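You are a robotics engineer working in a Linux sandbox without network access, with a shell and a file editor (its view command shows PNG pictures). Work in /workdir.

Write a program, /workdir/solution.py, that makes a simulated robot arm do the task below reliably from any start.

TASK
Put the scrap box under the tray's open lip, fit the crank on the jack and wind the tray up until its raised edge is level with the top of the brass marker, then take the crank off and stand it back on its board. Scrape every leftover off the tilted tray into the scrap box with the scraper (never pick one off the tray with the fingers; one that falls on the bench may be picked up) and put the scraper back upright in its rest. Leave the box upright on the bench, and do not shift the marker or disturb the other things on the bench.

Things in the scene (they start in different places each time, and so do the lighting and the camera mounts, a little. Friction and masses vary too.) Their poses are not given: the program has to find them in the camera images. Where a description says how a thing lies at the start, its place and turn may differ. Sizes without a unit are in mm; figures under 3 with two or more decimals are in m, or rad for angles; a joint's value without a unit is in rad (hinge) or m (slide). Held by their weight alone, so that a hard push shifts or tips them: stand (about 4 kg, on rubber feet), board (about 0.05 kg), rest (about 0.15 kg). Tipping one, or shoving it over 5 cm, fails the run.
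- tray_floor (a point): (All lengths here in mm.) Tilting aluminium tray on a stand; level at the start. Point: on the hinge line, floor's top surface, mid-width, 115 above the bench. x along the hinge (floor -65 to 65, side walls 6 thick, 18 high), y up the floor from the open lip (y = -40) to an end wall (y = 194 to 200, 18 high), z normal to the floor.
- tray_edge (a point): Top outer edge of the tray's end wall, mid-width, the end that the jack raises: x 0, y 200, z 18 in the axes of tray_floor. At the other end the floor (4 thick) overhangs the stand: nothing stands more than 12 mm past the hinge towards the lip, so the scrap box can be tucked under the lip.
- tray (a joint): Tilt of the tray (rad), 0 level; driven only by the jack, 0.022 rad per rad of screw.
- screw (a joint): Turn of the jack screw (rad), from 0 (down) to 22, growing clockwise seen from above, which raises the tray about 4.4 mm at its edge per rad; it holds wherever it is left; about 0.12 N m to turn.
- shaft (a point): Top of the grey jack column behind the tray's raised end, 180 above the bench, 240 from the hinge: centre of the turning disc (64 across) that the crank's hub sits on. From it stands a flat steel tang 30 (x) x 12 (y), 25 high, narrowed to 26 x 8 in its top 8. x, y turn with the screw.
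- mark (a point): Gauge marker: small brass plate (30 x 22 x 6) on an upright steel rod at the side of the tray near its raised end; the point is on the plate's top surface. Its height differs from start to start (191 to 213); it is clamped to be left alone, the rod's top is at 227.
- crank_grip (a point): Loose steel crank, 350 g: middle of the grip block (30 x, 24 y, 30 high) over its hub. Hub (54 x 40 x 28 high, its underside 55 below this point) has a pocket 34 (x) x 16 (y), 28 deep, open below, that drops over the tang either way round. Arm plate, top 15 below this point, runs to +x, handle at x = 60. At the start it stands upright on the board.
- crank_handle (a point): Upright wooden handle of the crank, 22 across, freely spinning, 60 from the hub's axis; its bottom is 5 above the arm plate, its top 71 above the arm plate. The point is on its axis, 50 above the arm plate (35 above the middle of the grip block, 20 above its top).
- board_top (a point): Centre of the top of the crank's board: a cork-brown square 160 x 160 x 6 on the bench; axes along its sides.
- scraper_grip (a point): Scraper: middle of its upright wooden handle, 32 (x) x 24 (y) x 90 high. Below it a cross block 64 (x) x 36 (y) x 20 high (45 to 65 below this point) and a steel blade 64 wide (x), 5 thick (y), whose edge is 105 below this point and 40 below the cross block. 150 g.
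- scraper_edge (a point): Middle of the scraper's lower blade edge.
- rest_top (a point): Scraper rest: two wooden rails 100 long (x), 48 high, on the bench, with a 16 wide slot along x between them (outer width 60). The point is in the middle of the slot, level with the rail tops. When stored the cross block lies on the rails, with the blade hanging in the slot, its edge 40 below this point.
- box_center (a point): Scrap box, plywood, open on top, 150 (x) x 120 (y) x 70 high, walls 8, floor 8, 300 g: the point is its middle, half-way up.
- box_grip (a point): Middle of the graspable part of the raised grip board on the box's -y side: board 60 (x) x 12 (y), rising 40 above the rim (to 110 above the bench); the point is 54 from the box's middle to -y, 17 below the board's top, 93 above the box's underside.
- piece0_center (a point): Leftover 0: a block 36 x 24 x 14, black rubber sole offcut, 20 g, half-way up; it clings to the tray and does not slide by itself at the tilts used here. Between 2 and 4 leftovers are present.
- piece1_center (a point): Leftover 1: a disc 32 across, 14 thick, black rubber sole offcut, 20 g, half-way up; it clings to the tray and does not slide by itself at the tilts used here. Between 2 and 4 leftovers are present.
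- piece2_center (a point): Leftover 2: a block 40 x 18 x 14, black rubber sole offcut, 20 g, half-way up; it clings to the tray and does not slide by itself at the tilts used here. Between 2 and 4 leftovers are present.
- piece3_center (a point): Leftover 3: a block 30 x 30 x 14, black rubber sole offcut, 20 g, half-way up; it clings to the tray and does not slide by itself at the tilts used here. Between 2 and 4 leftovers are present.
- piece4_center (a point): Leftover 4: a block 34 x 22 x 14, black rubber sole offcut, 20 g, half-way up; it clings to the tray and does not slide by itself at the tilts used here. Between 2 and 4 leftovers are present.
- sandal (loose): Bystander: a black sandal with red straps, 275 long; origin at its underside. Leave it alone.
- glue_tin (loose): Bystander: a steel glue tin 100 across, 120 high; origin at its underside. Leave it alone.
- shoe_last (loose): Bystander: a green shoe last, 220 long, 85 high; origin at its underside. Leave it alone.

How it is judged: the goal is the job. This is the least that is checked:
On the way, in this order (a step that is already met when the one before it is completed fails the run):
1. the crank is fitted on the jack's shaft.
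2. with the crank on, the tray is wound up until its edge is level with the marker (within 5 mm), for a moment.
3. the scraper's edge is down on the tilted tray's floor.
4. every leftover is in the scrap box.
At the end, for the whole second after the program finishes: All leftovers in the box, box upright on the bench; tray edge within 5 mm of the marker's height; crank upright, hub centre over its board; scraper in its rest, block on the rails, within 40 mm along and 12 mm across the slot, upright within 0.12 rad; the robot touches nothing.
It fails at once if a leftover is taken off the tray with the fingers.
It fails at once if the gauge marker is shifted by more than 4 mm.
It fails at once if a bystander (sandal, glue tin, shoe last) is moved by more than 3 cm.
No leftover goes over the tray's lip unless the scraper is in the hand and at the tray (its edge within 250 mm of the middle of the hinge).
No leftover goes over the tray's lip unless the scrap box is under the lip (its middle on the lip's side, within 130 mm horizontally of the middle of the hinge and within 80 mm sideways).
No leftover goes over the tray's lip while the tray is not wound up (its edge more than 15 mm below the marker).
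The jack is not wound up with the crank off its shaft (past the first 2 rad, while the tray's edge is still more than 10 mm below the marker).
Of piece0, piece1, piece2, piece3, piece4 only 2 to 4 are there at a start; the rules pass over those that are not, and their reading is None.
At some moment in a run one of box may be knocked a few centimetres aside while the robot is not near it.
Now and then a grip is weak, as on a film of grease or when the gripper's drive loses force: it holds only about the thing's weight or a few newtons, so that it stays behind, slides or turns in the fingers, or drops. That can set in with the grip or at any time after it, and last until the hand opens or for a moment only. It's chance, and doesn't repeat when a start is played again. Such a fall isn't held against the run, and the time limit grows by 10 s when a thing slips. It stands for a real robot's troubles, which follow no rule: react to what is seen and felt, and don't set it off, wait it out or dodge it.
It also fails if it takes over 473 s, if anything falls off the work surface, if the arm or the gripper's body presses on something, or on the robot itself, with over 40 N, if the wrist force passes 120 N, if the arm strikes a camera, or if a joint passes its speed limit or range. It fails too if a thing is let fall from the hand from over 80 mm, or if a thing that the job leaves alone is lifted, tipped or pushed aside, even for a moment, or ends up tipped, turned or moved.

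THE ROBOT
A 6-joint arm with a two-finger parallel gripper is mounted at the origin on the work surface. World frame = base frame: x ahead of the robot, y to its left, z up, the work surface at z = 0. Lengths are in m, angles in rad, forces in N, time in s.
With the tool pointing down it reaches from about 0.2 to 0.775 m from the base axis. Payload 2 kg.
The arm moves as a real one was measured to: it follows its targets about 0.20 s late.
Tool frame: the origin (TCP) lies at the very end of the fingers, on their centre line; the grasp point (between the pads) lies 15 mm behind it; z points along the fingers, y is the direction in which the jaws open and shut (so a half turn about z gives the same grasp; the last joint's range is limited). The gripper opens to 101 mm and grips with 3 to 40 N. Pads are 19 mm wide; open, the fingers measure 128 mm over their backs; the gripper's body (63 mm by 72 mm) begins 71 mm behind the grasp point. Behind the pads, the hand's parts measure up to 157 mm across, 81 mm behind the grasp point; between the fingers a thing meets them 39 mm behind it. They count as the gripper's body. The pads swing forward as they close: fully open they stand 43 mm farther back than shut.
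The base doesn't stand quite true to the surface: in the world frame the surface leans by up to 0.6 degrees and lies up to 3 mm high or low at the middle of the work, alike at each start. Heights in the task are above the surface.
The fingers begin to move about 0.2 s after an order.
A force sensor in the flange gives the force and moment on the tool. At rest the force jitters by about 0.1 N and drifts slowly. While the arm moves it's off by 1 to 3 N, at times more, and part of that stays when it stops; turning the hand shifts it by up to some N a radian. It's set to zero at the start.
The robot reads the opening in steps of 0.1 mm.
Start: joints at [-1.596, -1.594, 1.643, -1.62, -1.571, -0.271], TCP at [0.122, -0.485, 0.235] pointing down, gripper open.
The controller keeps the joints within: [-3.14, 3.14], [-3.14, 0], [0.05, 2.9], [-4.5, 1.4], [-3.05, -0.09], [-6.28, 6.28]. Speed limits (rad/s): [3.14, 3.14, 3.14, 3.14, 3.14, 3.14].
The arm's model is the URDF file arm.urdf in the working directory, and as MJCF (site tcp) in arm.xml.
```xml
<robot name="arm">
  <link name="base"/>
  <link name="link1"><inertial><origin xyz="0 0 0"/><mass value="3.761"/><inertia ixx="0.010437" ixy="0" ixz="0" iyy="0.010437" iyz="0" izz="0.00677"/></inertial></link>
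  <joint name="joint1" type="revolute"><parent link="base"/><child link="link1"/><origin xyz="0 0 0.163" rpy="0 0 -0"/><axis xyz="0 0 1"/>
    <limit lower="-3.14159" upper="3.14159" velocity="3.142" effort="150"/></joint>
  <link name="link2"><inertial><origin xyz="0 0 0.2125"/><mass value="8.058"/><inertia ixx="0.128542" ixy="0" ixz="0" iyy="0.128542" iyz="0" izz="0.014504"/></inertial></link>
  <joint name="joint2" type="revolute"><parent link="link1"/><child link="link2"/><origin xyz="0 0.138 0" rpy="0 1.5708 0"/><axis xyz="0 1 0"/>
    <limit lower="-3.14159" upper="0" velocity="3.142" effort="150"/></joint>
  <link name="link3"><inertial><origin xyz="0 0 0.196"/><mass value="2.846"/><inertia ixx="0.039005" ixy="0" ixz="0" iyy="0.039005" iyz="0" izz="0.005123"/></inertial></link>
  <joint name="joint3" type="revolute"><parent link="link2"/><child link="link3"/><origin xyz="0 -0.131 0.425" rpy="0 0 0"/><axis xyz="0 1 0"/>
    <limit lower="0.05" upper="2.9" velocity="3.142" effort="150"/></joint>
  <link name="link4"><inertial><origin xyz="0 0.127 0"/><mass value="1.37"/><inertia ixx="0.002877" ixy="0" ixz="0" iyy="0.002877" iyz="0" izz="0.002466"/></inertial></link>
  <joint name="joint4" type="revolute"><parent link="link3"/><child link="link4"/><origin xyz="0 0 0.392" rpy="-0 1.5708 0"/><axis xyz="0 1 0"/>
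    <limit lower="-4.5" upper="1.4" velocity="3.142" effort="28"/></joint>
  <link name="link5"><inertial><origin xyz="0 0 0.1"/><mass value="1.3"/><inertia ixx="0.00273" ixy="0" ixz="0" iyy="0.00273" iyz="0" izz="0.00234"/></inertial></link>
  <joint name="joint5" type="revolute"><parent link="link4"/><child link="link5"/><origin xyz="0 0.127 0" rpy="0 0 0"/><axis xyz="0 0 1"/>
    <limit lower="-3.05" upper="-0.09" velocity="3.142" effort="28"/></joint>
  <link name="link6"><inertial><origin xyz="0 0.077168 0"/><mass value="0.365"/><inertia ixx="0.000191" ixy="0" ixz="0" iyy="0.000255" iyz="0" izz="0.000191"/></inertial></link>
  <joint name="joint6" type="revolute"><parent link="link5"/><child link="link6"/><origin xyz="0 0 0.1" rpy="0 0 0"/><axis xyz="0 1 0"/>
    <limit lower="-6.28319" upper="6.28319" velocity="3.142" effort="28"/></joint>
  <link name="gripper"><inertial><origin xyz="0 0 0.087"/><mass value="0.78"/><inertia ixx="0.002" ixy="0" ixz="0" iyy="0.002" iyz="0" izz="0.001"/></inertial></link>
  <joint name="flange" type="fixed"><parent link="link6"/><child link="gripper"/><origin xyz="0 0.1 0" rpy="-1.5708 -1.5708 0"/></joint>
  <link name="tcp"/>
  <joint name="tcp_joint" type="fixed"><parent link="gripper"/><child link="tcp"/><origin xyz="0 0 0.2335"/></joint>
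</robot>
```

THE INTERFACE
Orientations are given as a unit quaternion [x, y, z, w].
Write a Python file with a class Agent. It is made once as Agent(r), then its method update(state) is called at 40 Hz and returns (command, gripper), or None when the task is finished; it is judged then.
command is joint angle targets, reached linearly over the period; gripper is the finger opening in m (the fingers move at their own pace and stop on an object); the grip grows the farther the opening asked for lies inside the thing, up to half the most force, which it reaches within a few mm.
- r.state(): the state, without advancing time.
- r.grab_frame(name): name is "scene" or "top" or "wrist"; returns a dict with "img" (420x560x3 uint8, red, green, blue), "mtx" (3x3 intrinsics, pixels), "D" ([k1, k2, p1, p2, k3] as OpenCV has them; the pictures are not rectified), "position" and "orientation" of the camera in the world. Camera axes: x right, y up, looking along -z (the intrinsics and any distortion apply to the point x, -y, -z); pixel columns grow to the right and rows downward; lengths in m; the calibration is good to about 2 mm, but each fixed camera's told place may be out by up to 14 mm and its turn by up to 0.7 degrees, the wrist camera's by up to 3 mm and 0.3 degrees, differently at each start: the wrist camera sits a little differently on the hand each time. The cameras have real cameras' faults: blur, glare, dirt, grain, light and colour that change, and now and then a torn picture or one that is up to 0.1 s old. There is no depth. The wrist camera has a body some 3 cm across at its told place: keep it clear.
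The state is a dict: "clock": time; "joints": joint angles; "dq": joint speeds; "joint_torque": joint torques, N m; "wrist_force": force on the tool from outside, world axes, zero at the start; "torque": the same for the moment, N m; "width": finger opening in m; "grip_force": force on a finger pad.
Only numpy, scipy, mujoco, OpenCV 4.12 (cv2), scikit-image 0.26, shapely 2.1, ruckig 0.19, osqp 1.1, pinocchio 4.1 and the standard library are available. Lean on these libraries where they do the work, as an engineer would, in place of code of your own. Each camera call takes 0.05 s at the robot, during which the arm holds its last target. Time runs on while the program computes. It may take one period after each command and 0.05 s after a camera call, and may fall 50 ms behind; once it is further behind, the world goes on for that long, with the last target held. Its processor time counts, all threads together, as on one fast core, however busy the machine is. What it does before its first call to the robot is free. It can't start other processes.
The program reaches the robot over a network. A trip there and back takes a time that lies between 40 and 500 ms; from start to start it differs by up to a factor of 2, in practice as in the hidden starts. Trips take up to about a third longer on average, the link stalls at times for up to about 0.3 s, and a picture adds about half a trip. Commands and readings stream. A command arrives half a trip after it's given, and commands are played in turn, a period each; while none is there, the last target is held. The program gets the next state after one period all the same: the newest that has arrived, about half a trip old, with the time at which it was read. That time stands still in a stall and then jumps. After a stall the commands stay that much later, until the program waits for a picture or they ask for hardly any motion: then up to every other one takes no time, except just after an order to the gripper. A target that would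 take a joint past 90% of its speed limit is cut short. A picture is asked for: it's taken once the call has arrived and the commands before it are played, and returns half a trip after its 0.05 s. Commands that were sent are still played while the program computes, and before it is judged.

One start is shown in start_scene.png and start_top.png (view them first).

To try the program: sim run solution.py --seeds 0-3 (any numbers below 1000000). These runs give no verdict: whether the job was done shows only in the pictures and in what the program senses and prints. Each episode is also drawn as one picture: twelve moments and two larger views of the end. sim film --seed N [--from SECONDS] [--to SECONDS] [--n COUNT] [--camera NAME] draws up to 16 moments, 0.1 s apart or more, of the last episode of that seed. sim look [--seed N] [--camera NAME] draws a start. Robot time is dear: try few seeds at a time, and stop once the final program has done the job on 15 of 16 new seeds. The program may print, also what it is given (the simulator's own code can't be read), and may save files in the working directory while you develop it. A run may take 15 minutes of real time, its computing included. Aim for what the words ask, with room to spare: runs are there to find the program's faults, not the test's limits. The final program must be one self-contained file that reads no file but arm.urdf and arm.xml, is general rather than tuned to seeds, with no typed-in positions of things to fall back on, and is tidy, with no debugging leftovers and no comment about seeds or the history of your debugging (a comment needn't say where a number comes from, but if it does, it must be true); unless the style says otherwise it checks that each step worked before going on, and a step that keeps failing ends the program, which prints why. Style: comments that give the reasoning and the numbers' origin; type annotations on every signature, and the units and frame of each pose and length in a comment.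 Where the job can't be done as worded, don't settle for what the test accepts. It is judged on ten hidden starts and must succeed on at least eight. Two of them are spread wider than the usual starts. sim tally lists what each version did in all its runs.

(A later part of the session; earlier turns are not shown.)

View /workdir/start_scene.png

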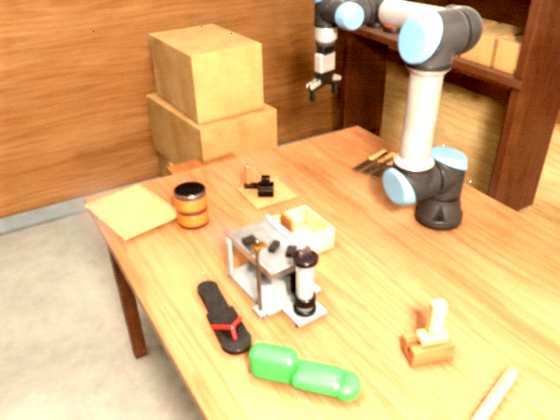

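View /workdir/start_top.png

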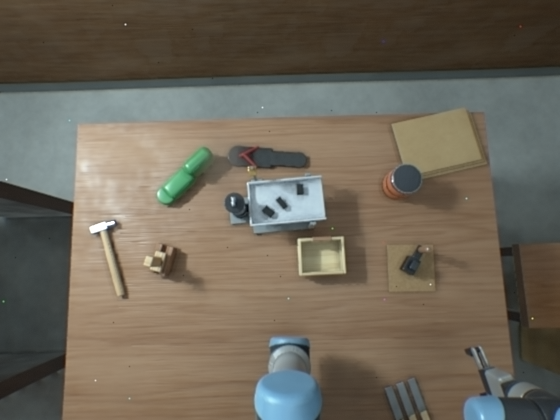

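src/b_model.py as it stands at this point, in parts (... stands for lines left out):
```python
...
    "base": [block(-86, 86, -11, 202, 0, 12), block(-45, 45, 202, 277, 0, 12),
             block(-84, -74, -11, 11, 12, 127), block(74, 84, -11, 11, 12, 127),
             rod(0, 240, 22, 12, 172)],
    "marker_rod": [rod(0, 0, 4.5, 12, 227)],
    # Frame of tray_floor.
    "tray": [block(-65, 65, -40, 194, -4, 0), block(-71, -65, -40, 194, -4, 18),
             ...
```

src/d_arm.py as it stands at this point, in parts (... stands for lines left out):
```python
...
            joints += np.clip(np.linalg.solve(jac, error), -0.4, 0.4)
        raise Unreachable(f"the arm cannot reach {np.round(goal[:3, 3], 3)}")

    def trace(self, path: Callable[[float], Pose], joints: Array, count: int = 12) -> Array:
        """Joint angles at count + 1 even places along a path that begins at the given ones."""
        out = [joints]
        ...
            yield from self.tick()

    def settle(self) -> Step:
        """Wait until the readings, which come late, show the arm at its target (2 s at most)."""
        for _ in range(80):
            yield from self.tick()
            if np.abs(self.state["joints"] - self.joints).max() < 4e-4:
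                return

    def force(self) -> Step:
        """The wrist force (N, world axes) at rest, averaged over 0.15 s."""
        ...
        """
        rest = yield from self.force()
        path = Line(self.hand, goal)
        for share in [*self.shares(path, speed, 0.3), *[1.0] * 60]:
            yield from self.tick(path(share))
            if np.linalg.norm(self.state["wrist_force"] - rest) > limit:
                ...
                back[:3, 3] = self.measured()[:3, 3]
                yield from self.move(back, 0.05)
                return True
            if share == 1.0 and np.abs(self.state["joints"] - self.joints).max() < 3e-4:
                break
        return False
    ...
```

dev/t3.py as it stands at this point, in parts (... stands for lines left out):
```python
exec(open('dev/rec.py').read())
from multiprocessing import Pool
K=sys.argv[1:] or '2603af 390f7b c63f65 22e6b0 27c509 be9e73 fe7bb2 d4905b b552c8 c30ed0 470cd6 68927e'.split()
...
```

```bash
cd /workdir; python - <<'E'
p='src/b_model.py';s=open(p).read()
s=s.replace('''    "left": [''','''    "wrist": [block(69, 105, -37, -1, -195, -155), rod(0, 0, 48, -380, -235)],  # camera and flange
    "left": [''')
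open(p,'w').write(s)
p='src/c_vision.py';s=open(p).read()
s=s.replace("area: Sequence[float], count: int) ->","area: Sequence[float], count: int, overlap: float = 2.5 * MM) ->").replace("clearance(p, known) > -2.5 * MM","clearance(p, known) > -overlap")
s=s.replace("in pictures rectified to each edge's own height.\n","in pictures rectified to each edge's own height. Places that run\n        deeper than overlap (m) into a known thing are left out.\n")
s=s.replace("STAND_FREE =","SLIDING = (0.02, 0.02, 0, 0, 0, 0.3)\nSTAND_FREE =")
s=s.replace('''        The least over the views that see it counts, so the hand's own shadow does not; NaN if none do.
''','''        The mean over the views that see it, so that glare or the hand's shadow in one counts for
        little; NaN if none does.
''').replace('''        return np.fmin.reduce(maps)
''','''        counts = np.isfinite(maps).sum(axis=0)
        return np.nansum(maps, axis=0) / np.where(counts, counts, np.nan)
''')
s=s.replace('''    def arrange(self, hand''','''    def standing(self) -> dict[str, Pose]:
        """The poses of all known things that are not in the hand."""
        return {n: self.world(n) for n in self.local if n in SHAPES and self.parent.get(n) != "hand"}

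    def arrange(self, hand''')
s=s.replace('''        known = {n: self.world(n) for n in self.local
                 if n in SHAPES and n not in layouts[0] and self.parent.get(n) != "hand"}
''','''        known = {n: where for n, where in self.standing().items() if n not in layouts[0]}
''')
open(p,'w').write(s)
E
cat > src/e_hand.py <<'E'
# ---------------------------------------------------------------------------- finding and handling

WORK_AREA = (0.25, 0.78, -0.55, 0.55)  # x0, x1, y0, y1 (m, world): the reach ahead of the robot
FLIP = pose(rotvec=(np.pi, 0, 0))
HALF_TURN = pose(rotvec=(0, 0, np.pi))
SEEN = 0.27  # least support for a thing to count as found; where it really is, it has 0.35 to 0.6
STAND_OFF = 55 * MM  # along the tool, before and after a grip: clears the deepest one (45 mm)
# The ways a dropped tool may come to lie. The centres of mass (m) are estimated from the shapes.
FALLEN = {
    "box": [pose()],
    "crank": resting_poses("crank", (0.012, 0, 0.038)),
    # Also propped on its cross block and blade, or leaning on something such as the box's rim.
    "scraper": resting_poses("scraper", (0, 0, 0.058))[:4] + [
        pose((0, 0, z), (a, 0, 0)) for a, z in ((1.2, 0.002), (1.0, 0.008), (0.75, 0.008), (0.5, 0.008))],
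}


@dataclass(frozen=True)
class Grip:
    hand: Pose  # the tool in the thing's frame
    width: float  # m, the thing's thickness between the pads

    @property
    def opening(self) -> float:
        """m, on the way in and out: room for errors, yet slim enough to pass close neighbours."""
        return self.width + 20 * MM


def grip_at(point: Sequence[float], width: float, quarters: int = 0, tilt: float = 0.0) -> Grip:
    """Grip from above with the pads' middle at a point and a width (mm, thing's frame).

    The jaws shut along y, turned by some quarter turns; the tool tilts (rad) about that line.
    """
    turned = pose(np.array(point) * MM, (0, 0, quarters * np.pi / 2)) @ pose(rotvec=(0, tilt, 0))
    return Grip(turned @ FLIP @ pose((0, 0, 15 * MM)), width * MM)


def slanted_grips(point: Sequence[float], widths: Sequence[float]) -> list[Grip]:
    """Grips for a tool that lies over: slanted now, and slanted the other way once it stands."""
    return [grip_at(point, widths[quarters % 2], quarters, tilt)
            for quarters, tilt in product(range(4), (0, -0.4, 0.4, -0.7, 0.7, -0.95, 0.95))]


# Lists of equally good grips, the preferred list first.
GRIPS: dict[str, list[list[Grip]]] = {
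    # By the grip board, or by a side wall if the board stands too close to the tray.
    "box": [[grip_at((0, -54, 93), 12, quarters) for quarters in (0, 2)],
            [grip_at((x, -5, 56), 8, quarters) for x in (-71, 71) for quarters in (1, 3)]],
    # Fingertips 5 mm above the arm plate; the camera is on the handle's side and sees it well.
    "crank": [[grip_at((0, 0, 58), 24)], slanted_grips((0, 0, 59), (24, 30))],
    # The handle's top stays 9 mm short of the palm. The pads face the way the blade pushes.
    "scraper": [[grip_at((0, 0, 120), 24, quarters) for quarters in (0, 2)],
                slanted_grips((0, 0, 110), (24, 32))],
}


def shift_between(a: Pose, b: Pose) -> tuple[float, float]:
    """Distance (m) and angle (rad) between two poses."""
    between = inv(a) @ b
    return float(np.linalg.norm(between[:3, 3])), float(np.linalg.norm(turn_of(between)))


def square_about(point: Sequence[float], half: float) -> tuple[float, float, float, float]:
    """x0, x1, y0, y1 (m) of a square."""
    return point[0] - half, point[0] + half, point[1] - half, point[1] + half


class Handler:
    """Looking, getting about, gripping and setting down: what all parts of the job share."""

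    def __init__(self, arm: Arm) -> None:
        self.arm, self.scene = arm, Scene()
        self.bench = 0.0  # m, the work surface's height in the world
        self.held: str | None = None
        self.grip: Grip = GRIPS["box"][0][0]  # the one last used
        self.picked_from: Pose = np.eye(4)  # where the thing last gripped stood
        self.fallen: set[str] = set()  # things that may lie anyhow, near where they were last known

    def say(self, text: str) -> None:
        print(f"[{self.arm.state['clock']:5.1f} s] {text}")

    # ------------------------------------------------------------------------ getting about

    def gap(self, hand: Pose, width: float, still: dict[str, Pose]) -> float:
        """Clearance (m) of the hand, at an opening (m), and its load from things and the bench."""
        moving = hand_parts(hand, width) | {"wrist": hand}
        if self.held:
            moving[self.held] = hand @ self.scene.local[self.held]
        lowest = min((PROBES[n] @ at[2, :3]).min() + at[2, 3] for n, at in moving.items())
        return min(clearance(moving, still), lowest - self.bench)

    def route(self, endings: Sequence[Sequence[Pose]], heights: Iterable[float]) -> list[Pose]:
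        """Tool poses that lead clear of everything to one of the endings, and through it.

        The way rises to a height (m, of the TCP), crosses there, directly or round one corner,
        and comes down. The first height that works is taken, so a load travels as low as it can.
        """
        arm, still, margin = self.arm, self.scene.standing(), 12 * MM
        width = arm.held_width or arm.opening
        start, goal = arm.hand, endings[0][-1]
        ends = [(start[:3, 3], self.gap(start, width, still)),
                (goal[:3, 3], max(2 * MM, self.gap(goal, width, still)))]

        def spare(hand: Pose) -> float:
            """Room (m) beyond the margin. From a tight start or goal the margin grows slowly."""
            need = min(margin, *(g - 1.5 * MM + 0.04 * np.linalg.norm(hand[:3, 3] - p) for p, g in ends))
            return self.gap(hand, width, still) - need

        def clear(way: Sequence[Pose], joints: Array) -> Array | None:
            """The joint angles at the end of the way, or None if it is blocked."""
            for here, there in zip(way, way[1:]):
                path, share = arm.line(here, there, joints), 0.0
                while share < 1:
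                    if (room := spare(path(share))) < 0:
                        return None
                    share += (room + 6 * MM) / max(path.sweep, MM)
                try:
                    joints = arm.trace(path, joints, 6)[-1]
                except Unreachable:
                    return None
            return joints

        def at_least(hand: Pose, height: float) -> Pose:
            return raised(hand, max(0.0, height - hand[2, 3]))

        for height in heights:
            top = at_least(start, height)
            if (joints := clear([start, top], arm.joints)) is None:
                continue
            tails = [[at_least(e[0], height), *e] for e in endings]
            tails = [tail for tail in tails if all(spare(p) >= 0 for p in tail)]
            ways = [[top, *tail] for tail in tails]
            # Corners lie on the robot's side of the direct way, where the bench is freest.
            for back, tail, share, turned in product((0.04, 0.08, 0.13), tails[:4] if self.held else (),
                                                     (0.5, 0.0, 1.0), (0.5, 0.0, 1.0)):
                direct = arm.line(top, tail[0], joints)
                corner = direct(turned)
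                corner[:3, 3] = direct(share)[:3, 3] - (back, 0, 0)
                ways.append([top, corner, *tail])
            for way in ways:
                if spare(way[1]) >= 0 and clear(way, joints) is not None:
                    return way
        raise Unreachable(f"no clear way to {np.round(goal[:3, 3], 3)}")

    def travel(self, endings: Sequence[Sequence[Pose]]) -> Step:
        """Go by the lowest clear route through one of the endings (lists of tool poses)."""
        low = min(self.arm.hand[2, 3], endings[0][0][2, 3])
        if not self.held:  # an empty hand gains nothing by staying low
            low = max(self.arm.hand[2, 3], endings[0][0][2, 3]) if self.far(endings[0][0]) else low
        for goal in self.route(endings, np.arange(low, max(0.48, low + MM), 0.045)):
            yield from self.arm.move(goal, *((0.3, 0.6) if self.held else (0.45, 1.2)))

    def far(self, goal: Pose) -> bool:
        return bool(np.linalg.norm(goal[:2, 3] - self.arm.hand[:2, 3]) > 0.1)

    def go(self, goal: Pose) -> Step:
        yield from self.travel([[goal]])

    def spin_to(self, hand: Pose) -> float:
        """How far (rad) the tool would turn about itself on the way to a pose."""
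        return abs(Line(self.arm.hand, hand).spin)

    # ------------------------------------------------------------------------ looking

    def look(self, point: Sequence[float], distance: float, yaw: float, pitch: float = 0.0) -> Step:
        """A picture of a point (m, world), from farther off or more from above if need be."""
        self.arm.opening = OPEN
        for farther, lean in product((0, 0.04, 0.09, 0.15), (pitch, pitch / 2, 0.35)):
            goal = self.arm.aimed(point, distance + farther, yaw, lean)
            if self.gap(goal, OPEN, self.scene.standing()) < 20 * MM:
                continue
            try:
                yield from self.go(goal)
            except Unreachable:
                continue
            return (yield from self.arm.picture())
        raise Setback(f"no place from which to look at {np.round(point, 3)}")

    def overview(self) -> Step:
        """Four pictures from high up that cover the work area between them."""
        arm, views = self.arm, []
        arm.opening = OPEN
        yield from arm.move(raised(arm.hand, max(0.0, 0.33 - arm.hand[2, 3])))
        spots = [(0.48, -0.32), (0.54, -0.11), (0.54, 0.11), (0.48, 0.32)]  # m, world
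        for x, y in spots if arm.hand[1, 3] < 0 else spots[::-1]:
            yield from arm.move(hand_down((x, y, 0.42), np.pi, -0.15), 0.5, 1.2)
            views.append((yield from arm.picture()))
        return views

    def search(self, views: Sequence[View], name: str, area: Sequence[float],
               hints: Sequence[Pose] = ()) -> float:
        """Find a loose thing in an area (m, world) or at one of the hints; returns its support."""
        scene, bench = self.scene, pose((0, 0, self.bench))
        if name in self.fallen and name != "box":
            layouts, free = [{name: lying} for lying in FALLEN[name]], ANY_WAY
            starts = scene.candidates(views, layouts, bench, area, 5, 8 * MM)
            tray = scene.world("tray")
            if area[0] - 0.1 < tray[0, 3] < area[1] + 0.1 and area[2] - 0.2 < tray[1, 3] < area[3]:
                for height in (0, 10 * MM):  # on the floor, or on the leftovers or a wall
                    starts += scene.candidates(views, layouts[:4], tray @ pose((0, 0, height)),
                                               (-0.06, 0.06, -0.05, 0.19), 3, 8 * MM)
        else:
            free = SLIDING if name == "box" else ON_BENCH  # one picture does for the box
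            height = self.bench if name == "box" else scene.world(name)[2, 3]
            starts = scene.candidates(views, [{name: pose()}], pose((0, 0, height)), area, 6, 5 * MM)
        scene.choose(views, [{name: hint} for hint in hints] + starts, {name: free}, 16)
        # A fit can catch on the wrong side of a wall or a rail, so it is tried from around as well.
        best = scene.world(name)
        around = [{name: best @ pose((x, y, 0))} for x, y in product((0, -7 * MM, 7 * MM), repeat=2)]
        return scene.choose(views, around, {name: free})

    def close_views(self, name: str) -> Step:
        """Close pictures of a thing, the last from the side that it is gripped from."""
        where = self.scene.world(name)
        point, views = apply(where, BOUNDS[name].centre), []
        yaw = yaw_of(min((where @ g.hand for g in GRIPS[name][0]), key=self.spin_to))
        if name == "box":
            return [(yield from self.look(point, 0.34, yaw))]
        turn = np.copysign(np.pi / 2, wrap(yaw_of(self.arm.hand) - yaw))
        for heading in (yaw + turn, yaw, yaw - turn)[:3 if name in self.fallen else 2]:
            views.append((yield from self.look(point, 0.28, heading)))
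        return views

    def locate(self, name: str) -> Step:
        """Measure a loose thing's pose closely, searching for it if need be; returns the pictures."""
        scene, last_known = self.scene, self.scene.world(name)
        for attempt in range(0 if name not in self.fallen else 1, 3):
            if attempt:  # first around where it was, then all over the work area
                self.fallen.add(name)
                del scene.local[name]
                if attempt == 1:
                    views = []
                    for side in (-0.09, 0.09):
                        spot = (last_known[0, 3], last_known[1, 3] + side, 0.05)
                        views.append((yield from self.look(spot, 0.45, np.pi, -0.1)))
                else:
                    views = yield from self.overview()
                area = square_about(last_known[:3, 3], 0.17) if attempt == 1 else WORK_AREA
                support = self.search(views, name, area, [self.picked_from])
                self.say(f"#hunt {name} {support:.2f} {show(scene.world(name))}")
            views = yield from self.close_views(name)
            believed = scene.world(name)
            area = square_about(believed[:3, 3], 0.07 if name == "box" or attempt else 0.03)
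            support = self.search(views, name, area, [believed])
            self.say(f"#located {name} {support:.2f} {show(scene.world(name))} moved {show(inv(believed) @ scene.world(name))}")
            if support > SEEN:
                self.fallen.discard(name)
                return views
        raise Failure(f"the {name} is nowhere to be seen")

    # ------------------------------------------------------------------------ gripping

    def choose_grip(self, name: str) -> Grip:
        """The preferred grip that comes more or less from above and has room and reach."""
        where, still = self.scene.world(name), self.scene.standing()
        others = {n: at for n, at in still.items() if n != name}

        def effort(grip: Grip) -> float:
            slants = [lean_of(at @ grip.hand @ FLIP) for at in (where, np.eye(4))]
            return max(slants) + 0.02 * self.spin_to(where @ grip.hand)

        for rank, grips in enumerate(GRIPS[name]):
            for grip in sorted(grips, key=effort):
                hand = where @ grip.hand
                way_in = [hand @ pose((0, 0, -back)) for back in np.linspace(0, STAND_OFF, 5)]
                if (lean_of(hand @ FLIP) < (1.0 if rank else 0.2)
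                        and all(self.gap(h, grip.opening, still) > 1.5 * MM for h in way_in)
                        and self.gap(hand, grip.width, others) > 1.5 * MM and self.arm.reaches(hand)):
                    return grip
        raise Setback(f"the {name} lies where the fingers cannot get at it")

    def close_at(self, hand: Pose, grip: Grip, what: str) -> Step:
        """Bring the open fingers to a tool pose and shut them on what should be there."""
        arm, self.grip = self.arm, grip
        arm.opening = grip.opening
        yield from self.go(hand @ pose((0, 0, -STAND_OFF)))
        yield from arm.open(grip.opening)
        yield from arm.move(hand, 0.1, 0.5)
        if not (yield from arm.close_on(grip.width)):
            yield from self.let_go()
            raise Setback(f"the fingers did not close on the {what}")

    def take(self, name: str) -> Step:
        grip = self.choose_grip(name)
        self.picked_from = self.scene.world(name)
        yield from self.close_at(self.picked_from @ grip.hand, grip, name)
        self.scene.put(name, inv(grip.hand), "hand")
        self.held = name

    def let_go(self) -> Step:
        """Open the fingers and draw them straight back."""
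        if self.held:
            self.scene.put(self.held, self.scene.world(self.held, self.arm.hand))
            self.held = None
        yield from self.arm.open(max(self.grip.opening, self.arm.state["width"] + 10 * MM))
        yield from self.arm.move(self.arm.hand @ pose((0, 0, -STAND_OFF)), 0.15, 0.6)

    def hand_for(self, where: Pose) -> Pose:
        """The tool pose that brings the held thing to a pose."""
        return where @ inv(self.scene.local[self.held])

    def see_slip(self, view: View) -> bool:
        """Whether a picture shows the held thing off its believed place; if so, the belief moves.

        Between flat pads it can slide in their plane and turn about the line between them.
        """
        scene, name = self.scene, self.held
        believed, pads = scene.local[name], pose((0, 0, -15 * MM))
        # The fit's freedoms are in the thing's axes, and the jaws may shut along its x.
        order = [0, 1, 2, 3, 4, 5] if abs(believed[1, 1]) > 0.7 else [1, 0, 2, 4, 3, 5]
        free = {name: np.array(IN_FINGERS)[order]}
        there = scene.choose([view], [{name: believed}], free)
        if not self.off_by(believed, scene.local[name]):
            best = scene.local[name]
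        starts = [{name: pads @ pose((0, 0, z * MM), (0, a, 0)) @ inv(pads) @ inv(self.grip.hand)}
                  for z in range(-9, 43, 4) for a in np.arange(-12, 13) * 0.07]
        near = scene.local[name]
        elsewhere = scene.choose([view], starts, free, 5)
        self.say(f"#in hand {name} {there:.2f} {show(inv(believed) @ near)} alt {elsewhere:.2f} {show(inv(believed) @ scene.local[name])}")
        if elsewhere < 1.25 * there:
            scene.local[name] = near
        if not self.off_by(believed, scene.local[name]):
            scene.local[name] = believed
            return False
        return True

    @staticmethod
    def off_by(a: Pose, b: Pose) -> bool:
        distance, angle = shift_between(a, b)
        return distance > 5 * MM or angle > 0.07

    def check_grip(self) -> Step:
        """Raise a Setback if two pictures agree that the load has slipped; returns the picture."""
        believed = self.scene.local[self.held]
        for _ in range(2):
            self.scene.local[self.held] = believed
            view = yield from self.arm.picture()
            if not self.see_slip(view):
                return view
        raise Setback(f"the {self.held} has slipped in the fingers")

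    def set_down(self, where: Pose) -> Step:
        """Lower the held thing from just above a pose until it bears, and let go."""
        hand = self.hand_for(where)
        yield from self.arm.move(raised(hand, 4.5 * MM), 0.08, 0.4)
        hit = yield from self.arm.feel(raised(hand, -6 * MM), 0.004, 2.5)
        self.say(f"#set down {hit} at {(self.arm.hand[2, 3] - hand[2, 3]) / MM:.1f}")
        yield from self.let_go()


def show(T):
    return np.round(np.r_[T[:3, 3] * 1e3, np.degrees(turn_of(T))], 1).tolist()


E
rm src/e_job.py; mv src/f_agent.py src/g_agent.py
cat > src/f_job.py <<'E'
# ---------------------------------------------------------------------------- the job

HINGE = pose((0, 0, 115 * MM))  # the level tray in the stand's frame
SHAFT = pose((0, 240 * MM, 180 * MM))  # in the stand's frame
TRAY_EDGE = np.array([0, 200, 18]) * MM  # in the tray's frame
TILT_PER_TURN = 0.022  # rad of tray per rad of screw
CRANK_RADIUS = 60 * MM
HANDLE_GRIP = grip_at((60, 0, 92), 22)  # the fingertips pass 9 mm above the grip block
IN_SLOT = pose((0, 0, 8 * MM))  # the stored scraper in the rest's frame
# The box under the lip, in the stand's frame: 6 mm clear of the stand, which reaches y = -12.
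BOX_PLACE = pose((0, -78 * MM, 0))
# The blade's middle on the tray's floor (m, tray's frame).
SIDE_LANE = 29 * MM  # its end passes 4 mm from a side wall, and the two side lanes overlap
STROKE_START = 187 * MM  # its back 4.5 mm from the end wall
STROKE_PAUSE = 55 * MM  # the box is in view, and two leftovers in a row are still short of the lip
STROKE_END = -36 * MM  # still on the floor, with no room left in front of it


class Job(Handler):
    """The task's steps. Each can be begun again from wherever a setback has left things."""

    def __init__(self, arm: Arm) -> None:
        super().__init__(arm)
        self.crank_home: Pose | None = None  # where it stood on its board
        self.stand_views: list[View] = []
        self.lanes = [SIDE_LANE, -SIDE_LANE]  # m, tray's x: strokes still to be made
        self.swept: list[Array] = []  # m, tray's frame: dark spots that a stroke was aimed at
        self.strokes = 0

    def run(self) -> Step:
        for step in (self.survey, self.measure_stand, self.place_box, self.raise_tray,
                     self.stow_crank, self.clear_tray):
            yield from self.persist(step)
            self.say(f"{step.__name__.replace('_', ' ')}: done")
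        yield from self.arm.settle()

    def persist(self, step: Callable[[], Step]) -> Step:
        """Carry out a step, putting things in order and starting over after each setback."""
        for attempt in range(5):
            try:
                if attempt:
                    yield from self.recover()
                return (yield from step())
            except Setback as setback:
                self.say(f"setback: {setback}")
        raise Failure(f"'{step.__name__.replace('_', ' ')}' went wrong five times")

    def recover(self) -> Step:
        """Free the hand. A weak grip may last until it opens, so a slipped load is gripped anew."""
        arm, scene, name = self.arm, self.scene, self.held
        arm.held_width = None
        yield from arm.wait(0.8)  # time for emptied fingers to shut, and for that to be read
        if name is None:
            if arm.opening < HANDLE_GRIP.width:
                yield from self.let_go()
        elif arm.state["width"] < arm.opening + 3 * MM:
            self.say(f"the {name} has left the fingers")
            self.fallen.add(name)
            scene.put(name, scene.world(name, arm.measured()))
            self.held = None
            yield from self.let_go()
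        elif name == "box":
            height = scene.world(name, arm.hand)[2, 3] - self.bench
            if height > 25 * MM:
                yield from self.go_aside(arm.hand)
            yield from arm.feel(raised(arm.hand, self.bench - scene.world(name, arm.hand)[2, 3]), 0.012, 5.0)
            yield from self.let_go()
        else:
            arm.held_width = arm.state["width"]
            self.see_slip((yield from arm.picture()))
            where = scene.world(name, arm.hand)
            distance, angle = shift_between(self.picked_from, where)
            if distance < 6 * MM and angle < 0.1:  # it has stayed behind
                yield from self.let_go()
            elif name == "scraper" and self.on_tray(where):
                yield from self.regrip_on_tray()
            else:
                yield from self.put_away()

    # ------------------------------------------------------------------------ measuring

    def survey(self) -> Step:
        """Find everything roughly: the plainest things first, so that they rule out their places."""
        scene = self.scene = Scene()
        views = self.stand_views = yield from self.overview()
        self.find_all(views)

    def find_all(self, views: Sequence[View]) -> None:
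        scene = self.scene
        if (last := scene.green_thing(views)) is not None:
            scene.put("last", last)
        for layout in ({"stand": pose(), "tray": HINGE, "base": pose()}, {"box": pose()}, {"tin": pose()},
                       {"crank": pose((0, 0, 6 * MM))}, {"rest": pose(), "scraper": IN_SLOT}):
            name, *parts = layout
            places = scene.candidates(views, [layout], pose(), WORK_AREA, 10)
            for part in parts:
                scene.put(part, layout[part], name)
            starts = [layout | {name: place[name]} for place in places]
            free = {name: ON_BENCH} | ({"scraper": (0.01, 0.002, 0, 0, 0, 0.03)} if name == "rest" else {})
            support = scene.choose(views, starts, free) if starts else 0.0
            self.say(f"#{name} {support:.2f} {show(scene.world(name))}")
            if support < 0.7 * SEEN:  # from this far off, things have less support
                raise Setback(f"the {name} was not found")
        scene.put("scraper", scene.world("scraper"))
        scene.put("tang", SHAFT, "stand")

    def stand_view(self, side: int, pitch: float, y: float = 0.19, distance: float = 0.29) -> Step:
        """A picture of the tray at y (m) from its +x side, turned on by some quarter turns."""
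        stand = self.scene.world("stand")
        point = apply(stand, (0.03, y, 0.19))
        return (yield from self.look(point, distance, yaw_of(stand) + side * np.pi / 2, pitch))

    def measure_stand(self) -> Step:
        """Measure stand, tang and marker from four sides, which also shows how the camera sits."""
        scene, views = self.scene, []
        for side, pitch in ((1, 0.3), (2, 0.3), (3, 0.3), (4, 0.0)):
            views.append((yield from self.stand_view(side, pitch)))
        stand = scene.fit(views + self.stand_views, {"stand": STAND_FREE, "mount": MOUNT_FREE},
                          also=["tray", "tang"])
        self.bench = scene.world("stand")[2, 3]
        turns = [{"tang": SHAFT @ pose(rotvec=(0, 0, a))} for a in np.arange(-15, 15) * np.pi / 30]
        tang = scene.choose(views, turns, {"tang": (0, 0, 0, 0, 0, 0.1)}, 3)
        # The plate sits just outside a side wall near the raised end, between 191 and 213 mm high.
        scene.put("marker", pose(), "stand")
        heights = [{"marker": pose(np.array([x, 175, z]) * MM)} for x in (87, -87) for z in range(186, 220, 3)]
        marker = scene.choose(views, heights, {"marker": (0.004, 0.004, 0.004, 0, 0, 0)}, 5)
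        x, y, z = scene.local["marker"][:3, 3]
        scene.put("marker_rod", pose((x + np.sign(x) * 5 * MM, y, 0)), "stand")
        self.say(f"#stand {stand:.2f} {show(scene.local['stand'])} mount {show(scene.local['mount'])} tang {tang:.2f} {show(scene.local['tang'])} marker {marker:.2f} {show(scene.local['marker'])}")
        if min(stand, tang, marker) < SEEN:
            raise Setback("the stand, its tang or the marker does not show clearly")
        self.say(f"the marker is {z / MM:.1f} mm high")

    # ------------------------------------------------------------------------ carrying

    def asides(self, hand: Pose) -> list[list[Pose]]:
        """For a load at a tool pose over the stand: pairs of poses beside it, low and at that height.

        Loads cross the bench low and rise only there, so that a dropped one has not far to fall
        and is unlikely to hit the tray.
        """
        stand, load = self.scene.world("stand"), self.scene.world(self.held, hand)[:3, 3]
        side = np.sign(inv(stand)[0, 3])  # the robot's side
        along = apply(inv(stand), load)[1]
        pairs = []
        for x, y in product((0.18, 0.24), (0, -0.07, 0.07, -0.14)):
            low = pose(apply(stand, (side * x, along + y, 0.03)) - load) @ hand
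            pairs.append([low, raised(low, max(0.0, hand[2, 3] - low[2, 3]))])
        still, width = self.scene.standing(), self.arm.held_width or self.arm.opening
        return [pair for pair in pairs if all(self.gap(p, width, still) > 18 * MM for p in pair)]

    def bring_over(self, hand: Pose) -> Step:
        """Carry the load from the bench to a tool pose over the stand."""
        yield from self.travel([[*pair, hand] for pair in self.asides(hand)[:3]] or [[hand]])

    def go_aside(self, hand: Pose) -> Step:
        """Carry the load from a tool pose over the stand to low beside it."""
        if pairs := self.asides(hand):
            yield from self.travel([[low] for low, _ in pairs[:3]])

    def put_away(self) -> Step:
        """Stand the held crank on its board, or the held scraper in its rest."""
        arm, scene, name = self.arm, self.scene, self.held
        if clearance({name: scene.world(name, arm.hand)}, scene.standing()) < 5 * MM:
            yield from arm.move(raised(arm.hand, 45 * MM), 0.05, 0.3)  # off the tang, out of the slot
        if scene.world(name, arm.hand)[2, 3] > 0.11:
            yield from self.go_aside(arm.hand)
        if name == "crank":
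            homes, above = [self.crank_home @ pose(rotvec=(0, 0, a * np.pi / 4)) for a in range(8)], 24 * MM
        else:
            homes, above = [scene.world("rest") @ IN_SLOT @ turn for turn in (pose(), HALF_TURN)], 62 * MM
        homes.sort(key=lambda home: self.spin_to(self.hand_for(home)))
        still = scene.standing()
        homes = [h for h in homes if self.gap(raised(self.hand_for(h), above), self.grip.opening, still) > 12 * MM
                 and arm.reaches(self.hand_for(h))]
        if not homes:
            raise Failure(f"there is no room to put the {name} away")
        yield from self.travel([[raised(self.hand_for(home), above)] for home in homes[:3]])
        home = min(homes, key=lambda h: self.spin_to(self.hand_for(h)))
        if self.see_slip((yield from arm.picture())):
            yield from arm.move(raised(self.hand_for(home), above), 0.1, 0.4)
        if name == "scraper":
            yield from arm.move(raised(self.hand_for(home), 45 * MM), 0.08, 0.4)
            if (yield from arm.feel(raised(self.hand_for(home), 33 * MM), 0.008, 4.0)):
                yield from arm.move(raised(arm.hand, 20 * MM), 0.08, 0.4)
                raise Setback("the blade met a rail instead of the slot")
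        yield from self.set_down(home)

    # ------------------------------------------------------------------------ box

    def box_is_placed(self, slack: float) -> bool:
        """Whether the box is under the lip, within slack (m) either way."""
        off = inv(self.scene.world("stand") @ BOX_PLACE) @ self.scene.world("box")
        self.say(f"#box off {show(off)}")
        return bool(np.abs(off[:2, 3]).max() < slack and abs(yaw_of(off)) < slack / 0.075)

    def place_box(self) -> Step:
        """Slide the box in under the lip from the side, unless it is there."""
        scene = self.scene
        for _ in range(4):
            yield from self.locate("box")
            if self.box_is_placed(5 * MM):
                return
            yield from self.take("box")
            place = scene.world("stand") @ BOX_PLACE
            inside = self.hand_for(raised(place, 15 * MM))
            entries = [(0, -0.008), (-0.07, -0.012), (0, -0.045), (-0.12, -0.012), (-0.05, -0.045), (-0.17, -0.012)]
            yield from self.travel([[self.hand_for(place @ pose((x, y, 15 * MM))), inside] for x, y in entries])
            yield from self.set_down(place)
        raise Failure("the box would not stay under the lip")

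    # ------------------------------------------------------------------------ crank

    def crank_is_fitted(self) -> bool:
        off = inv(self.scene.world("stand") @ SHAFT) @ self.scene.world("crank")
        return bool(np.linalg.norm(off[:3, 3]) < 6 * MM and lean_of(off) < 0.1)

    def fetch(self, name: str) -> Step:
        """Grip a tool the way it is worked with, standing it up first if it lies over."""
        for _ in range(3):
            yield from self.locate(name) if name == "crank" else self.locate_scraper()
            if name == "crank" and self.crank_home is None:
                self.crank_home = self.scene.world(name)
            yield from self.take(name)
            if any(self.grip is grip for grip in GRIPS[name][0]):
                return
            yield from self.put_away()
        raise Failure(f"the {name} would not stand up")

    def fit_crank(self) -> Step:
        """Drop the crank's pocket over the tang, feeling for it a little way around if need be."""
        arm, scene = self.arm, self.scene
        yield from self.fetch("crank")
        if self.crank_is_fitted_in(arm.hand):
            return (yield from self.let_go())
        tang = min((scene.world("tang") @ turn for turn in (pose(), HALF_TURN)),
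                   key=lambda seat: self.spin_to(self.hand_for(seat)))
        yield from arm.move(raised(arm.hand, 22 * MM), 0.1, 0.4)
        yield from self.check_grip()
        yield from self.bring_over(raised(self.hand_for(tang), 52 * MM))
        # The pocket clears the tang's tip by 4 mm and its shoulder by 2 mm, hence steps of 2.5 mm.
        for x, y in ((0, 0), (2.5, 0), (-2.5, 0), (0, 2.5), (0, -2.5)):
            yield from self.check_grip()
            seat = tang @ pose((x * MM, y * MM, 0))
            yield from arm.move(raised(self.hand_for(seat), 29 * MM), 0.08, 0.4)
            if not (yield from arm.feel(raised(self.hand_for(seat), 11 * MM), 0.008, 5.0)):
                return (yield from self.set_down(seat))
            self.say(f"the hub met the tang {(arm.hand[2, 3] - self.hand_for(seat)[2, 3]) / MM:.0f} mm up")
            yield from arm.move(raised(self.hand_for(seat), 40 * MM), 0.05, 0.4)
        raise Setback("the pocket did not find the tang")

    def crank_is_fitted_in(self, hand: Pose) -> bool:
        off = inv(self.scene.world("stand") @ SHAFT) @ self.scene.world("crank", hand)
        return bool(np.linalg.norm(off[:3, 3]) < 6 * MM and lean_of(off) < 0.1)

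    def see_crank_on_shaft(self, views: Sequence[View]) -> bool:
        """Look for the crank at any turn on the shaft; if it is not there, it has fallen."""
        scene, believed = self.scene, self.scene.world("crank")
        shaft = scene.world("stand") @ SHAFT
        starts = [{"crank": shaft @ pose((0, 0, z), (0, 0, a))}
                  for a in np.arange(90) * np.pi / 45 for z in (0, 20 * MM)]
        support = scene.choose(views, starts, {"crank": (0.003, 0.003, 0.003, 0, 0, 0.1)}, 6)
        self.say(f"#crank on shaft {support:.2f} {show(inv(shaft) @ scene.world('crank'))}")
        if support < SEEN:
            scene.put("crank", believed)
            self.fallen.add("crank")
        return support > SEEN and self.crank_is_fitted()

    def shortfall(self) -> float:
        """How far (m) the tray's edge is below the marker's top."""
        return self.scene.local["marker"][2, 3] - apply(self.scene.local["tray"], TRAY_EDGE)[2]

    def measure_tilt(self, views: Sequence[View]) -> None:
        tilts = [{"tray": HINGE @ pose(rotvec=(a, 0, 0))} for a in np.arange(0, 0.5, 0.008)]
        support = self.scene.choose(views, tilts, {"tray": (0, 0, 0, 0.02, 0, 0)}, 5)
        self.say(f"#tray {support:.2f}")
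        self.say(f"the tray's edge is {self.shortfall() / MM:.1f} mm below the marker")
        if support < SEEN:
            raise Setback("the tray's tilt does not show clearly")

    def wind(self) -> Step:
        """Lead the handle round the shaft by the turn that the tray's edge still needs."""
        arm, scene = self.arm, self.scene
        rise = scene.local["marker"][2, 3] - HINGE[2, 3]
        tilt = np.arcsin(rise / np.linalg.norm(TRAY_EDGE)) - np.arctan2(TRAY_EDGE[2], TRAY_EDGE[1])
        turn = (tilt - turn_of(scene.local["tray"])[0]) / TILT_PER_TURN
        turn += np.sign(turn) * 0.14  # the pocket's play: a 30 x 12 tang turns that far in 16 mm
        shaft, crank = scene.world("stand") @ SHAFT, scene.world("crank")
        start = crank @ HANDLE_GRIP.hand
        yield from self.close_at(start, HANDLE_GRIP, "crank's handle")
        # The hand keeps its heading, since the handle spins; so the force sensor's offset stays too.
        rest, (x, y, z) = arm.state["wrist_force"], apply(inv(shaft), start[:3, 3])
        scene.local["tray"] = HINGE @ pose(rotvec=(tilt, 0, 0))  # keep clear of it from here on
        for share in progress(1.2 / abs(turn), 1.5 / abs(turn)):
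            # Over the first radian: centre the hub in its play, and take the fingers' weight off it.
            eased, angle = min(1.0, share * abs(turn)), np.arctan2(y, x) - share * turn
            radius = np.hypot(x, y) + eased * (CRANK_RADIUS - np.hypot(x, y))
            hand = start.copy()
            hand[:3, 3] = apply(shaft, (radius * np.cos(angle), radius * np.sin(angle), z + eased * 0.6 * MM))
            scene.put("crank", shaft @ pose(rotvec=(0, 0, angle)))
            yield from arm.tick(hand)
            if np.linalg.norm((arm.state["wrist_force"] - rest)[:2]) > 14:  # winding takes 2 to 5 N
                raise Setback("the crank jams")
        yield from arm.wait(0.4)
        yield from self.let_go()

    def raise_tray(self) -> Step:
        """Fit the crank and wind until the pictures show the edge level with the marker."""
        scene = self.scene
        for _ in range(6):
            if "crank" in self.fallen or not self.crank_is_fitted():
                yield from self.fit_crank()
            if turn_of(scene.local["tray"])[0] < 0.02:  # not yet wound: only the crank needs a look
                crank = scene.world("crank")
                views = [(yield from self.look(apply(crank, (0.02, 0, 0.05)), 0.28, yaw_of(crank)))]
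            else:
                views = []
                for side in (2, 3):
                    views.append((yield from self.stand_view(side, 0.3, 0.18, 0.33)))
                self.measure_tilt(views)
            if not self.see_crank_on_shaft(views):
                self.say("the crank is not seated on the shaft")
                continue
            # The pocket's play leaves the tang within 0.14 rad of the crank.
            scene.local["tang"] = SHAFT @ pose(rotvec=(0, 0, yaw_of(inv(scene.world("stand")) @ scene.world("crank"))))
            if abs(self.shortfall()) < 2 * MM:
                return
            yield from self.wind()
        raise Failure("the tray's edge would not come level with the marker")

    def stow_crank(self) -> Step:
        """Lift the crank off and stand it where it stood on its board."""
        for _ in range(4):
            yield from self.locate("crank")
            off = inv(self.crank_home) @ self.scene.world("crank")
            if np.linalg.norm(off[:2, 3]) < 20 * MM and abs(off[2, 3]) < 5 * MM and lean_of(off) < 0.1:
                return
            fitted = self.crank_is_fitted()
            yield from self.take("crank")
            if fitted:
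                if (yield from self.arm.feel(raised(self.arm.hand, 18 * MM), 0.02, 15.0)):
                    raise Setback("the crank sticks on the tang")
                yield from self.check_grip()
                yield from self.arm.move(raised(self.arm.hand, 32 * MM), 0.08, 0.4)
            yield from self.put_away()
        raise Failure("the crank would not stand on its board")

    # ------------------------------------------------------------------------ scraper

    def locate_scraper(self) -> Step:
        """Measure the scraper and, if it is in or near it, the rest; returns whether it is stored."""
        scene, rest = self.scene, self.scene.world("rest")
        views = yield from self.locate("scraper")
        if np.linalg.norm(scene.world("scraper")[:2, 3] - rest[:2, 3]) < 0.06:
            beneath = scene.world("scraper") @ inv(IN_SLOT)
            hints = [rest] + [beneath @ pose((x * MM, 0, 0)) for x in range(-12, 13, 6)]
            support = self.search(views, "rest", square_about(rest[:3, 3], 0.03), hints)
            self.say(f"#rest {support:.2f} {show(inv(rest) @ scene.world('rest'))}")
        off = inv(scene.world("rest") @ IN_SLOT) @ scene.world("scraper")
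        self.say(f"#scraper in rest {show(off)}")
        return bool(np.all(np.abs(off[:3, 3]) < np.array([25, 8, 6]) * MM) and lean_of(off) < 0.08)

    def on_tray(self, scraper: Pose) -> bool:
        """Whether the blade's edge is on the tray's floor or close above it."""
        x, y, z = apply(inv(self.scene.world("tray")), scraper[:3, 3])
        return abs(x) < 45 * MM and -42 * MM < y < 194 * MM and z < 12 * MM

    def blade_at(self, x: float, y: float, z: float) -> Pose:
        """Tool pose that holds the blade square to the tray, its edge at x, y, z (m, tray's frame)."""
        place = self.scene.world("tray") @ pose((x, y, z))
        return min((self.hand_for(place @ turn) for turn in (pose(), HALF_TURN)), key=self.spin_to)

    def regrip_on_tray(self) -> Step:
        """Stand the slipped scraper on the floor, ease the fingers round it and grip it afresh."""
        arm, scene = self.arm, self.scene
        x, y, _ = apply(inv(scene.world("tray")), scene.world("scraper", arm.hand)[:3, 3])
        x = np.clip(x, -SIDE_LANE, SIDE_LANE)
        yield from arm.move(self.blade_at(x, y, 3 * MM), 0.04, 0.2)
        yield from arm.feel(self.blade_at(x, y, -2 * MM), 0.004, 2.0)
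        yield from arm.open(self.grip.width + 8 * MM)
        scene.put("scraper", inv(self.grip.hand), "hand")
        yield from arm.move(self.blade_at(x, y, 0), 0.08, 0.4)
        if not (yield from arm.close_on(self.grip.width)):
            raise Setback("the scraper could not be gripped afresh")
        yield from arm.move(self.blade_at(x, y, 22 * MM), 0.08, 0.4)
        yield from self.check_grip()

    def leftovers(self, views: Sequence[View]) -> list[Array]:
        """Places (m, tray's frame) of the dark things on the tray's floor."""
        grid = level_grid(np.arange(-62, 63, 2) * MM, np.arange(-40, 193, 2) * MM, 8 * MM)
        darkness = np.nan_to_num(self.scene.darkness(views, apply(self.scene.world("tray"), grid)))
        darkness[:4], darkness[-4:], darkness[:, -6:] = 0, 0, 0  # the walls' feet are dark too
        # Shadows and reflections reach about 0.2, leftovers 0.3 to 0.7; none is under 14 mm wide.
        dark = cv2.morphologyEx((darkness > 0.25).astype(np.uint8), cv2.MORPH_OPEN, np.ones((6, 6), np.uint8))
        count, labels = cv2.connectedComponents(dark)
        spots = [grid[labels == k].mean(axis=0) for k in range(1, count)]
        self.say(f"#spots {[np.round(s[:2] * 1e3).tolist() for s in spots]} max {cv2.erode(darkness, np.ones((6, 6))).max():.2f}")
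        # What the blade has been through without moving it is a shadow.
        return [s for s in spots if all(np.linalg.norm(s - old) > 6 * MM for old in self.swept)]

    def aim_next_stroke(self, views: Sequence[View]) -> None:
        if spots := self.leftovers(views):
            self.swept.append(max(spots, key=lambda spot: spot[1]))
            self.lanes.append(float(np.clip(self.swept[-1][0], -SIDE_LANE, SIDE_LANE)))

    def push(self, goal: Pose) -> Step:
        if (yield from self.arm.feel(goal, 0.05, 22.0)):
            yield from self.arm.move(self.arm.hand @ pose((0, 0, -22 * MM)), 0.08, 0.4)
            raise Setback("the blade is held up on the tray")

    def touch_floor(self, x: float, y: float, start: float) -> Step:
        """Lower the blade from start (m above the believed floor); returns where the floor really is."""
        arm = self.arm
        yield from arm.move(self.blade_at(x, y, start), 0.06, 0.4)
        hit = yield from arm.feel(self.blade_at(x, y, start - 10 * MM), 0.003, 2.0)
        z = apply(inv(self.scene.world("tray")), self.scene.world("scraper", arm.hand)[:3, 3])[2]
        self.say(f"#floor {hit} {z / MM:.1f}")
        if not hit:
            raise Setback("the blade does not meet the tray's floor")
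        return z

    def stroke(self, lane: float) -> Step:
        """Scrape down one lane (m, tray's x); returns False if it stopped because the box has moved."""
        arm, scene = self.arm, self.scene
        above = self.blade_at(lane, STROKE_START, 42 * MM)
        if scene.world("scraper", arm.hand)[2, 3] < 0.1:
            yield from self.bring_over(above)
        else:
            yield from arm.move(above, 0.25, 0.6)
        yield from self.check_grip()
        floor = yield from self.touch_floor(lane, STROKE_START, 4 * MM)
        yield from self.push(self.blade_at(lane, STROKE_PAUSE, floor))
        # The box may have been knocked, so it is checked just before anything goes over the lip.
        for _ in range(2):
            view, box = (yield from self.check_grip()), scene.world("stand") @ BOX_PLACE
            support = self.search([view], "box", square_about(box[:3, 3], 0.06), [box])
            self.say(f"#box {support:.2f}")
            if placed := support > 0.7 * SEEN and self.box_is_placed(10 * MM):
                break
        if placed:
            yield from self.push(self.blade_at(lane, STROKE_END, floor))
        # Up by less than the grip's depth at first, so that a scraper that stays behind is still caged.
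        yield from arm.move(arm.hand @ pose((0, 0, -20 * MM)), 0.08, 0.4)
        self.last_view = yield from self.check_grip()
        yield from arm.move(arm.hand @ pose((0, 0, -22 * MM)), 0.1, 0.5)
        return placed

    def scrape(self) -> Step:
        """With the scraper in hand, make the strokes that are due and any more that the pictures ask for."""
        while self.lanes and self.strokes < 8:
            if not (yield from self.stroke(self.lanes[0])):
                self.say("the box has been knocked out of place")
                return
            self.strokes += 1
            del self.lanes[0]
            if not self.lanes:
                views = [self.last_view]
                yield from self.arm.move(self.blade_at(0, 0.12, 42 * MM), 0.25, 0.6)
                views.append((yield from self.check_grip()))
                self.aim_next_stroke(views)

    def clear_tray(self) -> Step:
        """Scrape until the tray shows empty, with the scraper back in its rest."""
        arm = self.arm
        for _ in range(6):
            if self.lanes and self.strokes < 8 and not self.held:
                yield from self.place_box()
                yield from self.fetch("scraper")
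                yield from arm.move(raised(arm.hand, 22 * MM), 0.08, 0.4)
                yield from self.check_grip()
                yield from arm.move(raised(arm.hand, 36 * MM), 0.1, 0.4)
            if self.held:
                yield from self.scrape()
                yield from self.put_away()
            if self.lanes and self.strokes < 8:
                continue
            if not (yield from self.locate_scraper()):
                yield from self.take("scraper")
                yield from self.put_away()
                continue
            views = []
            for side, y in ((2, 0.0), (2, 0.1)):
                views.append((yield from self.stand_view(side, 0.0, y, 0.33)))
            self.lanes.clear()
            self.aim_next_stroke(views)
            if not self.lanes:
                self.measure_tilt(views)
                return
            if self.strokes >= 8:
                break
        raise Failure("the tray would not come clean")


E
python - <<'E'
p='/workdir/src/d_arm.py';s=open(p).read()
s=s.replace('''    def trace(self''','''    def reaches(self, goal: Pose) -> bool:
        try:
            self.trace(self.line(self.hand, goal, self.joints), self.joints, 6)
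        except Unreachable:
            return False
        return True

    def trace(self''')
s=s.replace('''        for share in [*self.shares(path, speed, 0.3), *[1.0] * 60]:''','''        for share in [*self.shares(path, speed, 0.3), *[1.0] * 40]:''')
s=s.replace('''        """Wait until the readings, which come late, show the arm at its target (2 s at most)."""
        for _ in range(80):
            yield from self.tick()
            if np.abs(self.state["joints"] - self.joints).max() < 4e-4:
                return
''','''        """Wait until the readings, which come late, show the arm at its target (1.5 s at most)."""
        for _ in range(60):
            yield from self.tick()
            if self.arrived():
                return

    def arrived(self) -> bool:
        return bool(np.abs(self.state["joints"] - self.joints).max() < 6e-4)  # rad, about 0.3 mm
''').replace('''share == 1.0 and np.abs(self.state["joints"] - self.joints).max() < 3e-4''','share == 1.0 and self.arrived()')
open(p,'w').write(s)
E
sh dev/build.sh; cat > dev/t2.py <<'E'
exec(open('dev/rec.py').read())
F,L=load('4dfd5d')
class A: state={'clock':0}
j=Job(A());j.bench=.0008
for i,f in enumerate(F):
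    if any(abs(f['t']-t)<.3 for t in (28.1,43.8,56,131.4,143.5,155.3,167.1)):
        j.scene=scene_of(f);b=j.scene.world('box');b[2,3]=j.bench;t=time.time();print(j.search([f['view']],'box',square_about(b[:3,3],.07),[b]),time.time()-t);j.box_is_placed(1)
    if f['parent'].get('crank')=='hand':
        j.scene=scene_of(f);j.held='crank';j.grip=GRIPS['crank'][0][0];t=time.time();print(j.see_slip(f['view']),time.time()-t)
E
python dev/t2.py;  OMP_NUM_THREADS=1 python dev/t3.py | grep -E "rest|crank|box|^[0-9]\."|paste - - - -
```

```text
0.4235750207012578 0.30930399894714355
[  0.0 s] #box off [-179.76  238.49    0.53    0.14   -0.26   92.35]
0.4183852324988275 0.3226168155670166
[  0.0 s] #box off [-32.8  -32.74  -0.49   0.25  -0.07  -1.28]
0.41344706684266175 0.38088464736938477
[  0.0 s] #box off [ 0.21  0.23 -0.3  -0.    0.   -0.2 ]
[  0.0 s] #in hand crank 0.50 [-0.85  0.17  0.34 -0.15  0.66  0.09] alt 0.51 [-0.87  0.16  0.26 -0.15  0.66  0.08]
False 0.944075345993042
[  0.0 s] #in hand crank 0.52 [-0.98  0.32  0.72 -0.17  0.77  0.1 ] alt 0.52 [-1.    0.33  0.72 -0.17  0.78  0.11]
False 1.0423381328582764
[  0.0 s] #in hand crank 0.49 [ 0.46  0.29  2.   -0.19 -0.46  0.06] alt 0.49 [ 0.45  0.29  1.99 -0.19 -0.46  0.06]
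False 0.9158635139465332
0.41970359918402117 0.325087308883667
[  0.0 s] #box off [ 1.1   0.27 -0.3   0.25 -0.07 -0.11]
0.415207816550713 0.32410597801208496
[  0.0 s] #box off [ 8.48  0.42 -0.29  0.25 -0.07 -0.19]
0.4310667210773442 0.3053286075592041
[  0.0 s] #box off [-0.05 -0.07 -0.3  -0.    0.   -0.31]
0.33974394012824555 0.375805139541626
[  0.0 s] #box off [  8.37  -8.3   -0.33  -0.11  -0.4  179.68]
#box 0.46 [406.92 151.64   2.67   0.     0.   105.36]	#crank 0.48 [ 484.3  -416.27    7.65    0.      0.     67.09]	#rest 0.36 [454.74 385.06   0.65   0.     0.   163.21]	#box 0.46 [405.78 -88.16   1.64   0.     0.    81.2 ]
#crank 0.56 [479.07 366.07   3.19   0.     0.    87.51]	#rest 0.44 [ 436.21 -343.49   -0.5    -0.     -0.   -177.78]	#box 0.42 [418.09  13.62   0.43   0.     0.    94.48]	#crank 0.54 [389.19 379.32   4.49   0.     0.    11.23]
#rest 0.36 [ 391.14 -331.76   -1.02   -0.     -0.   -174.3 ]	#box 0.47 [416.89 101.39   2.08   0.     0.    84.25]	#crank 0.47 [ 394.88 -420.59    8.53    0.      0.    159.28]	#rest 0.38 [380.1  405.9   -2.94   0.     0.   -12.77]
#box 0.45 [395.02 119.85   3.41   0.     0.    93.54]	#crank 0.50 [ 471.32  330.87    8.04   -0.     -0.   -130.05]	#rest 0.41 [ 416.34 -332.49   -1.61    0.      0.    166.3 ]	#box 0.43 [436.36  43.07   2.06   0.     0.    97.21]
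#crank 0.53 [ 487.52 -397.09    9.16    0.      0.     54.95]	#rest 0.35 [ 438.56  316.36   -2.63   -0.     -0.   -174.36]	#box 0.49 [414.37  15.4    2.94   0.     0.   101.6 ]	#crank 0.46 [417.8  373.2    6.35  -0.    -0.   -94.73]
#rest 0.40 [ 416.02 -365.46   -1.24   -0.     -0.   -178.09]	#box 0.47 [397.    67.36   3.38   0.     0.    90.39]	#crank 0.50 [ 437.74 -356.47   11.81   -0.     -0.   -127.71]	#rest 0.45 [403.77 374.34  -2.5    0.     0.   -11.67]
#box 0.52 [392.48 -35.37   3.69   0.     0.    92.53]	#crank 0.53 [ 423.21 -375.56    9.78    0.      0.     44.76]	#rest 0.38 [425.15 359.76  -0.74   0.     0.   165.23]	#box 0.49 [423.72  98.66   3.79   0.     0.   107.67]
#crank 0.47 [ 472.57 -376.11   10.71    0.      0.     62.8 ]	#rest 0.36 [452.89 391.4   -0.22   0.     0.    14.22]	#box 0.42 [391.72  84.1    1.22   0.     0.    89.21]	#crank 0.51 [ 418.59 -333.6     7.81    0.      0.    -23.87]
#rest 0.45 [412.2  427.64  -3.04   0.     0.   177.2 ]	#box 0.41 [399.14  -3.23   2.8    0.     0.   104.46]	#crank 0.52 [ 379.16 -358.85    9.38   -0.     -0.   -175.33]	#rest 0.41 [408.31 360.01  -0.27   0.     0.   173.14]
```

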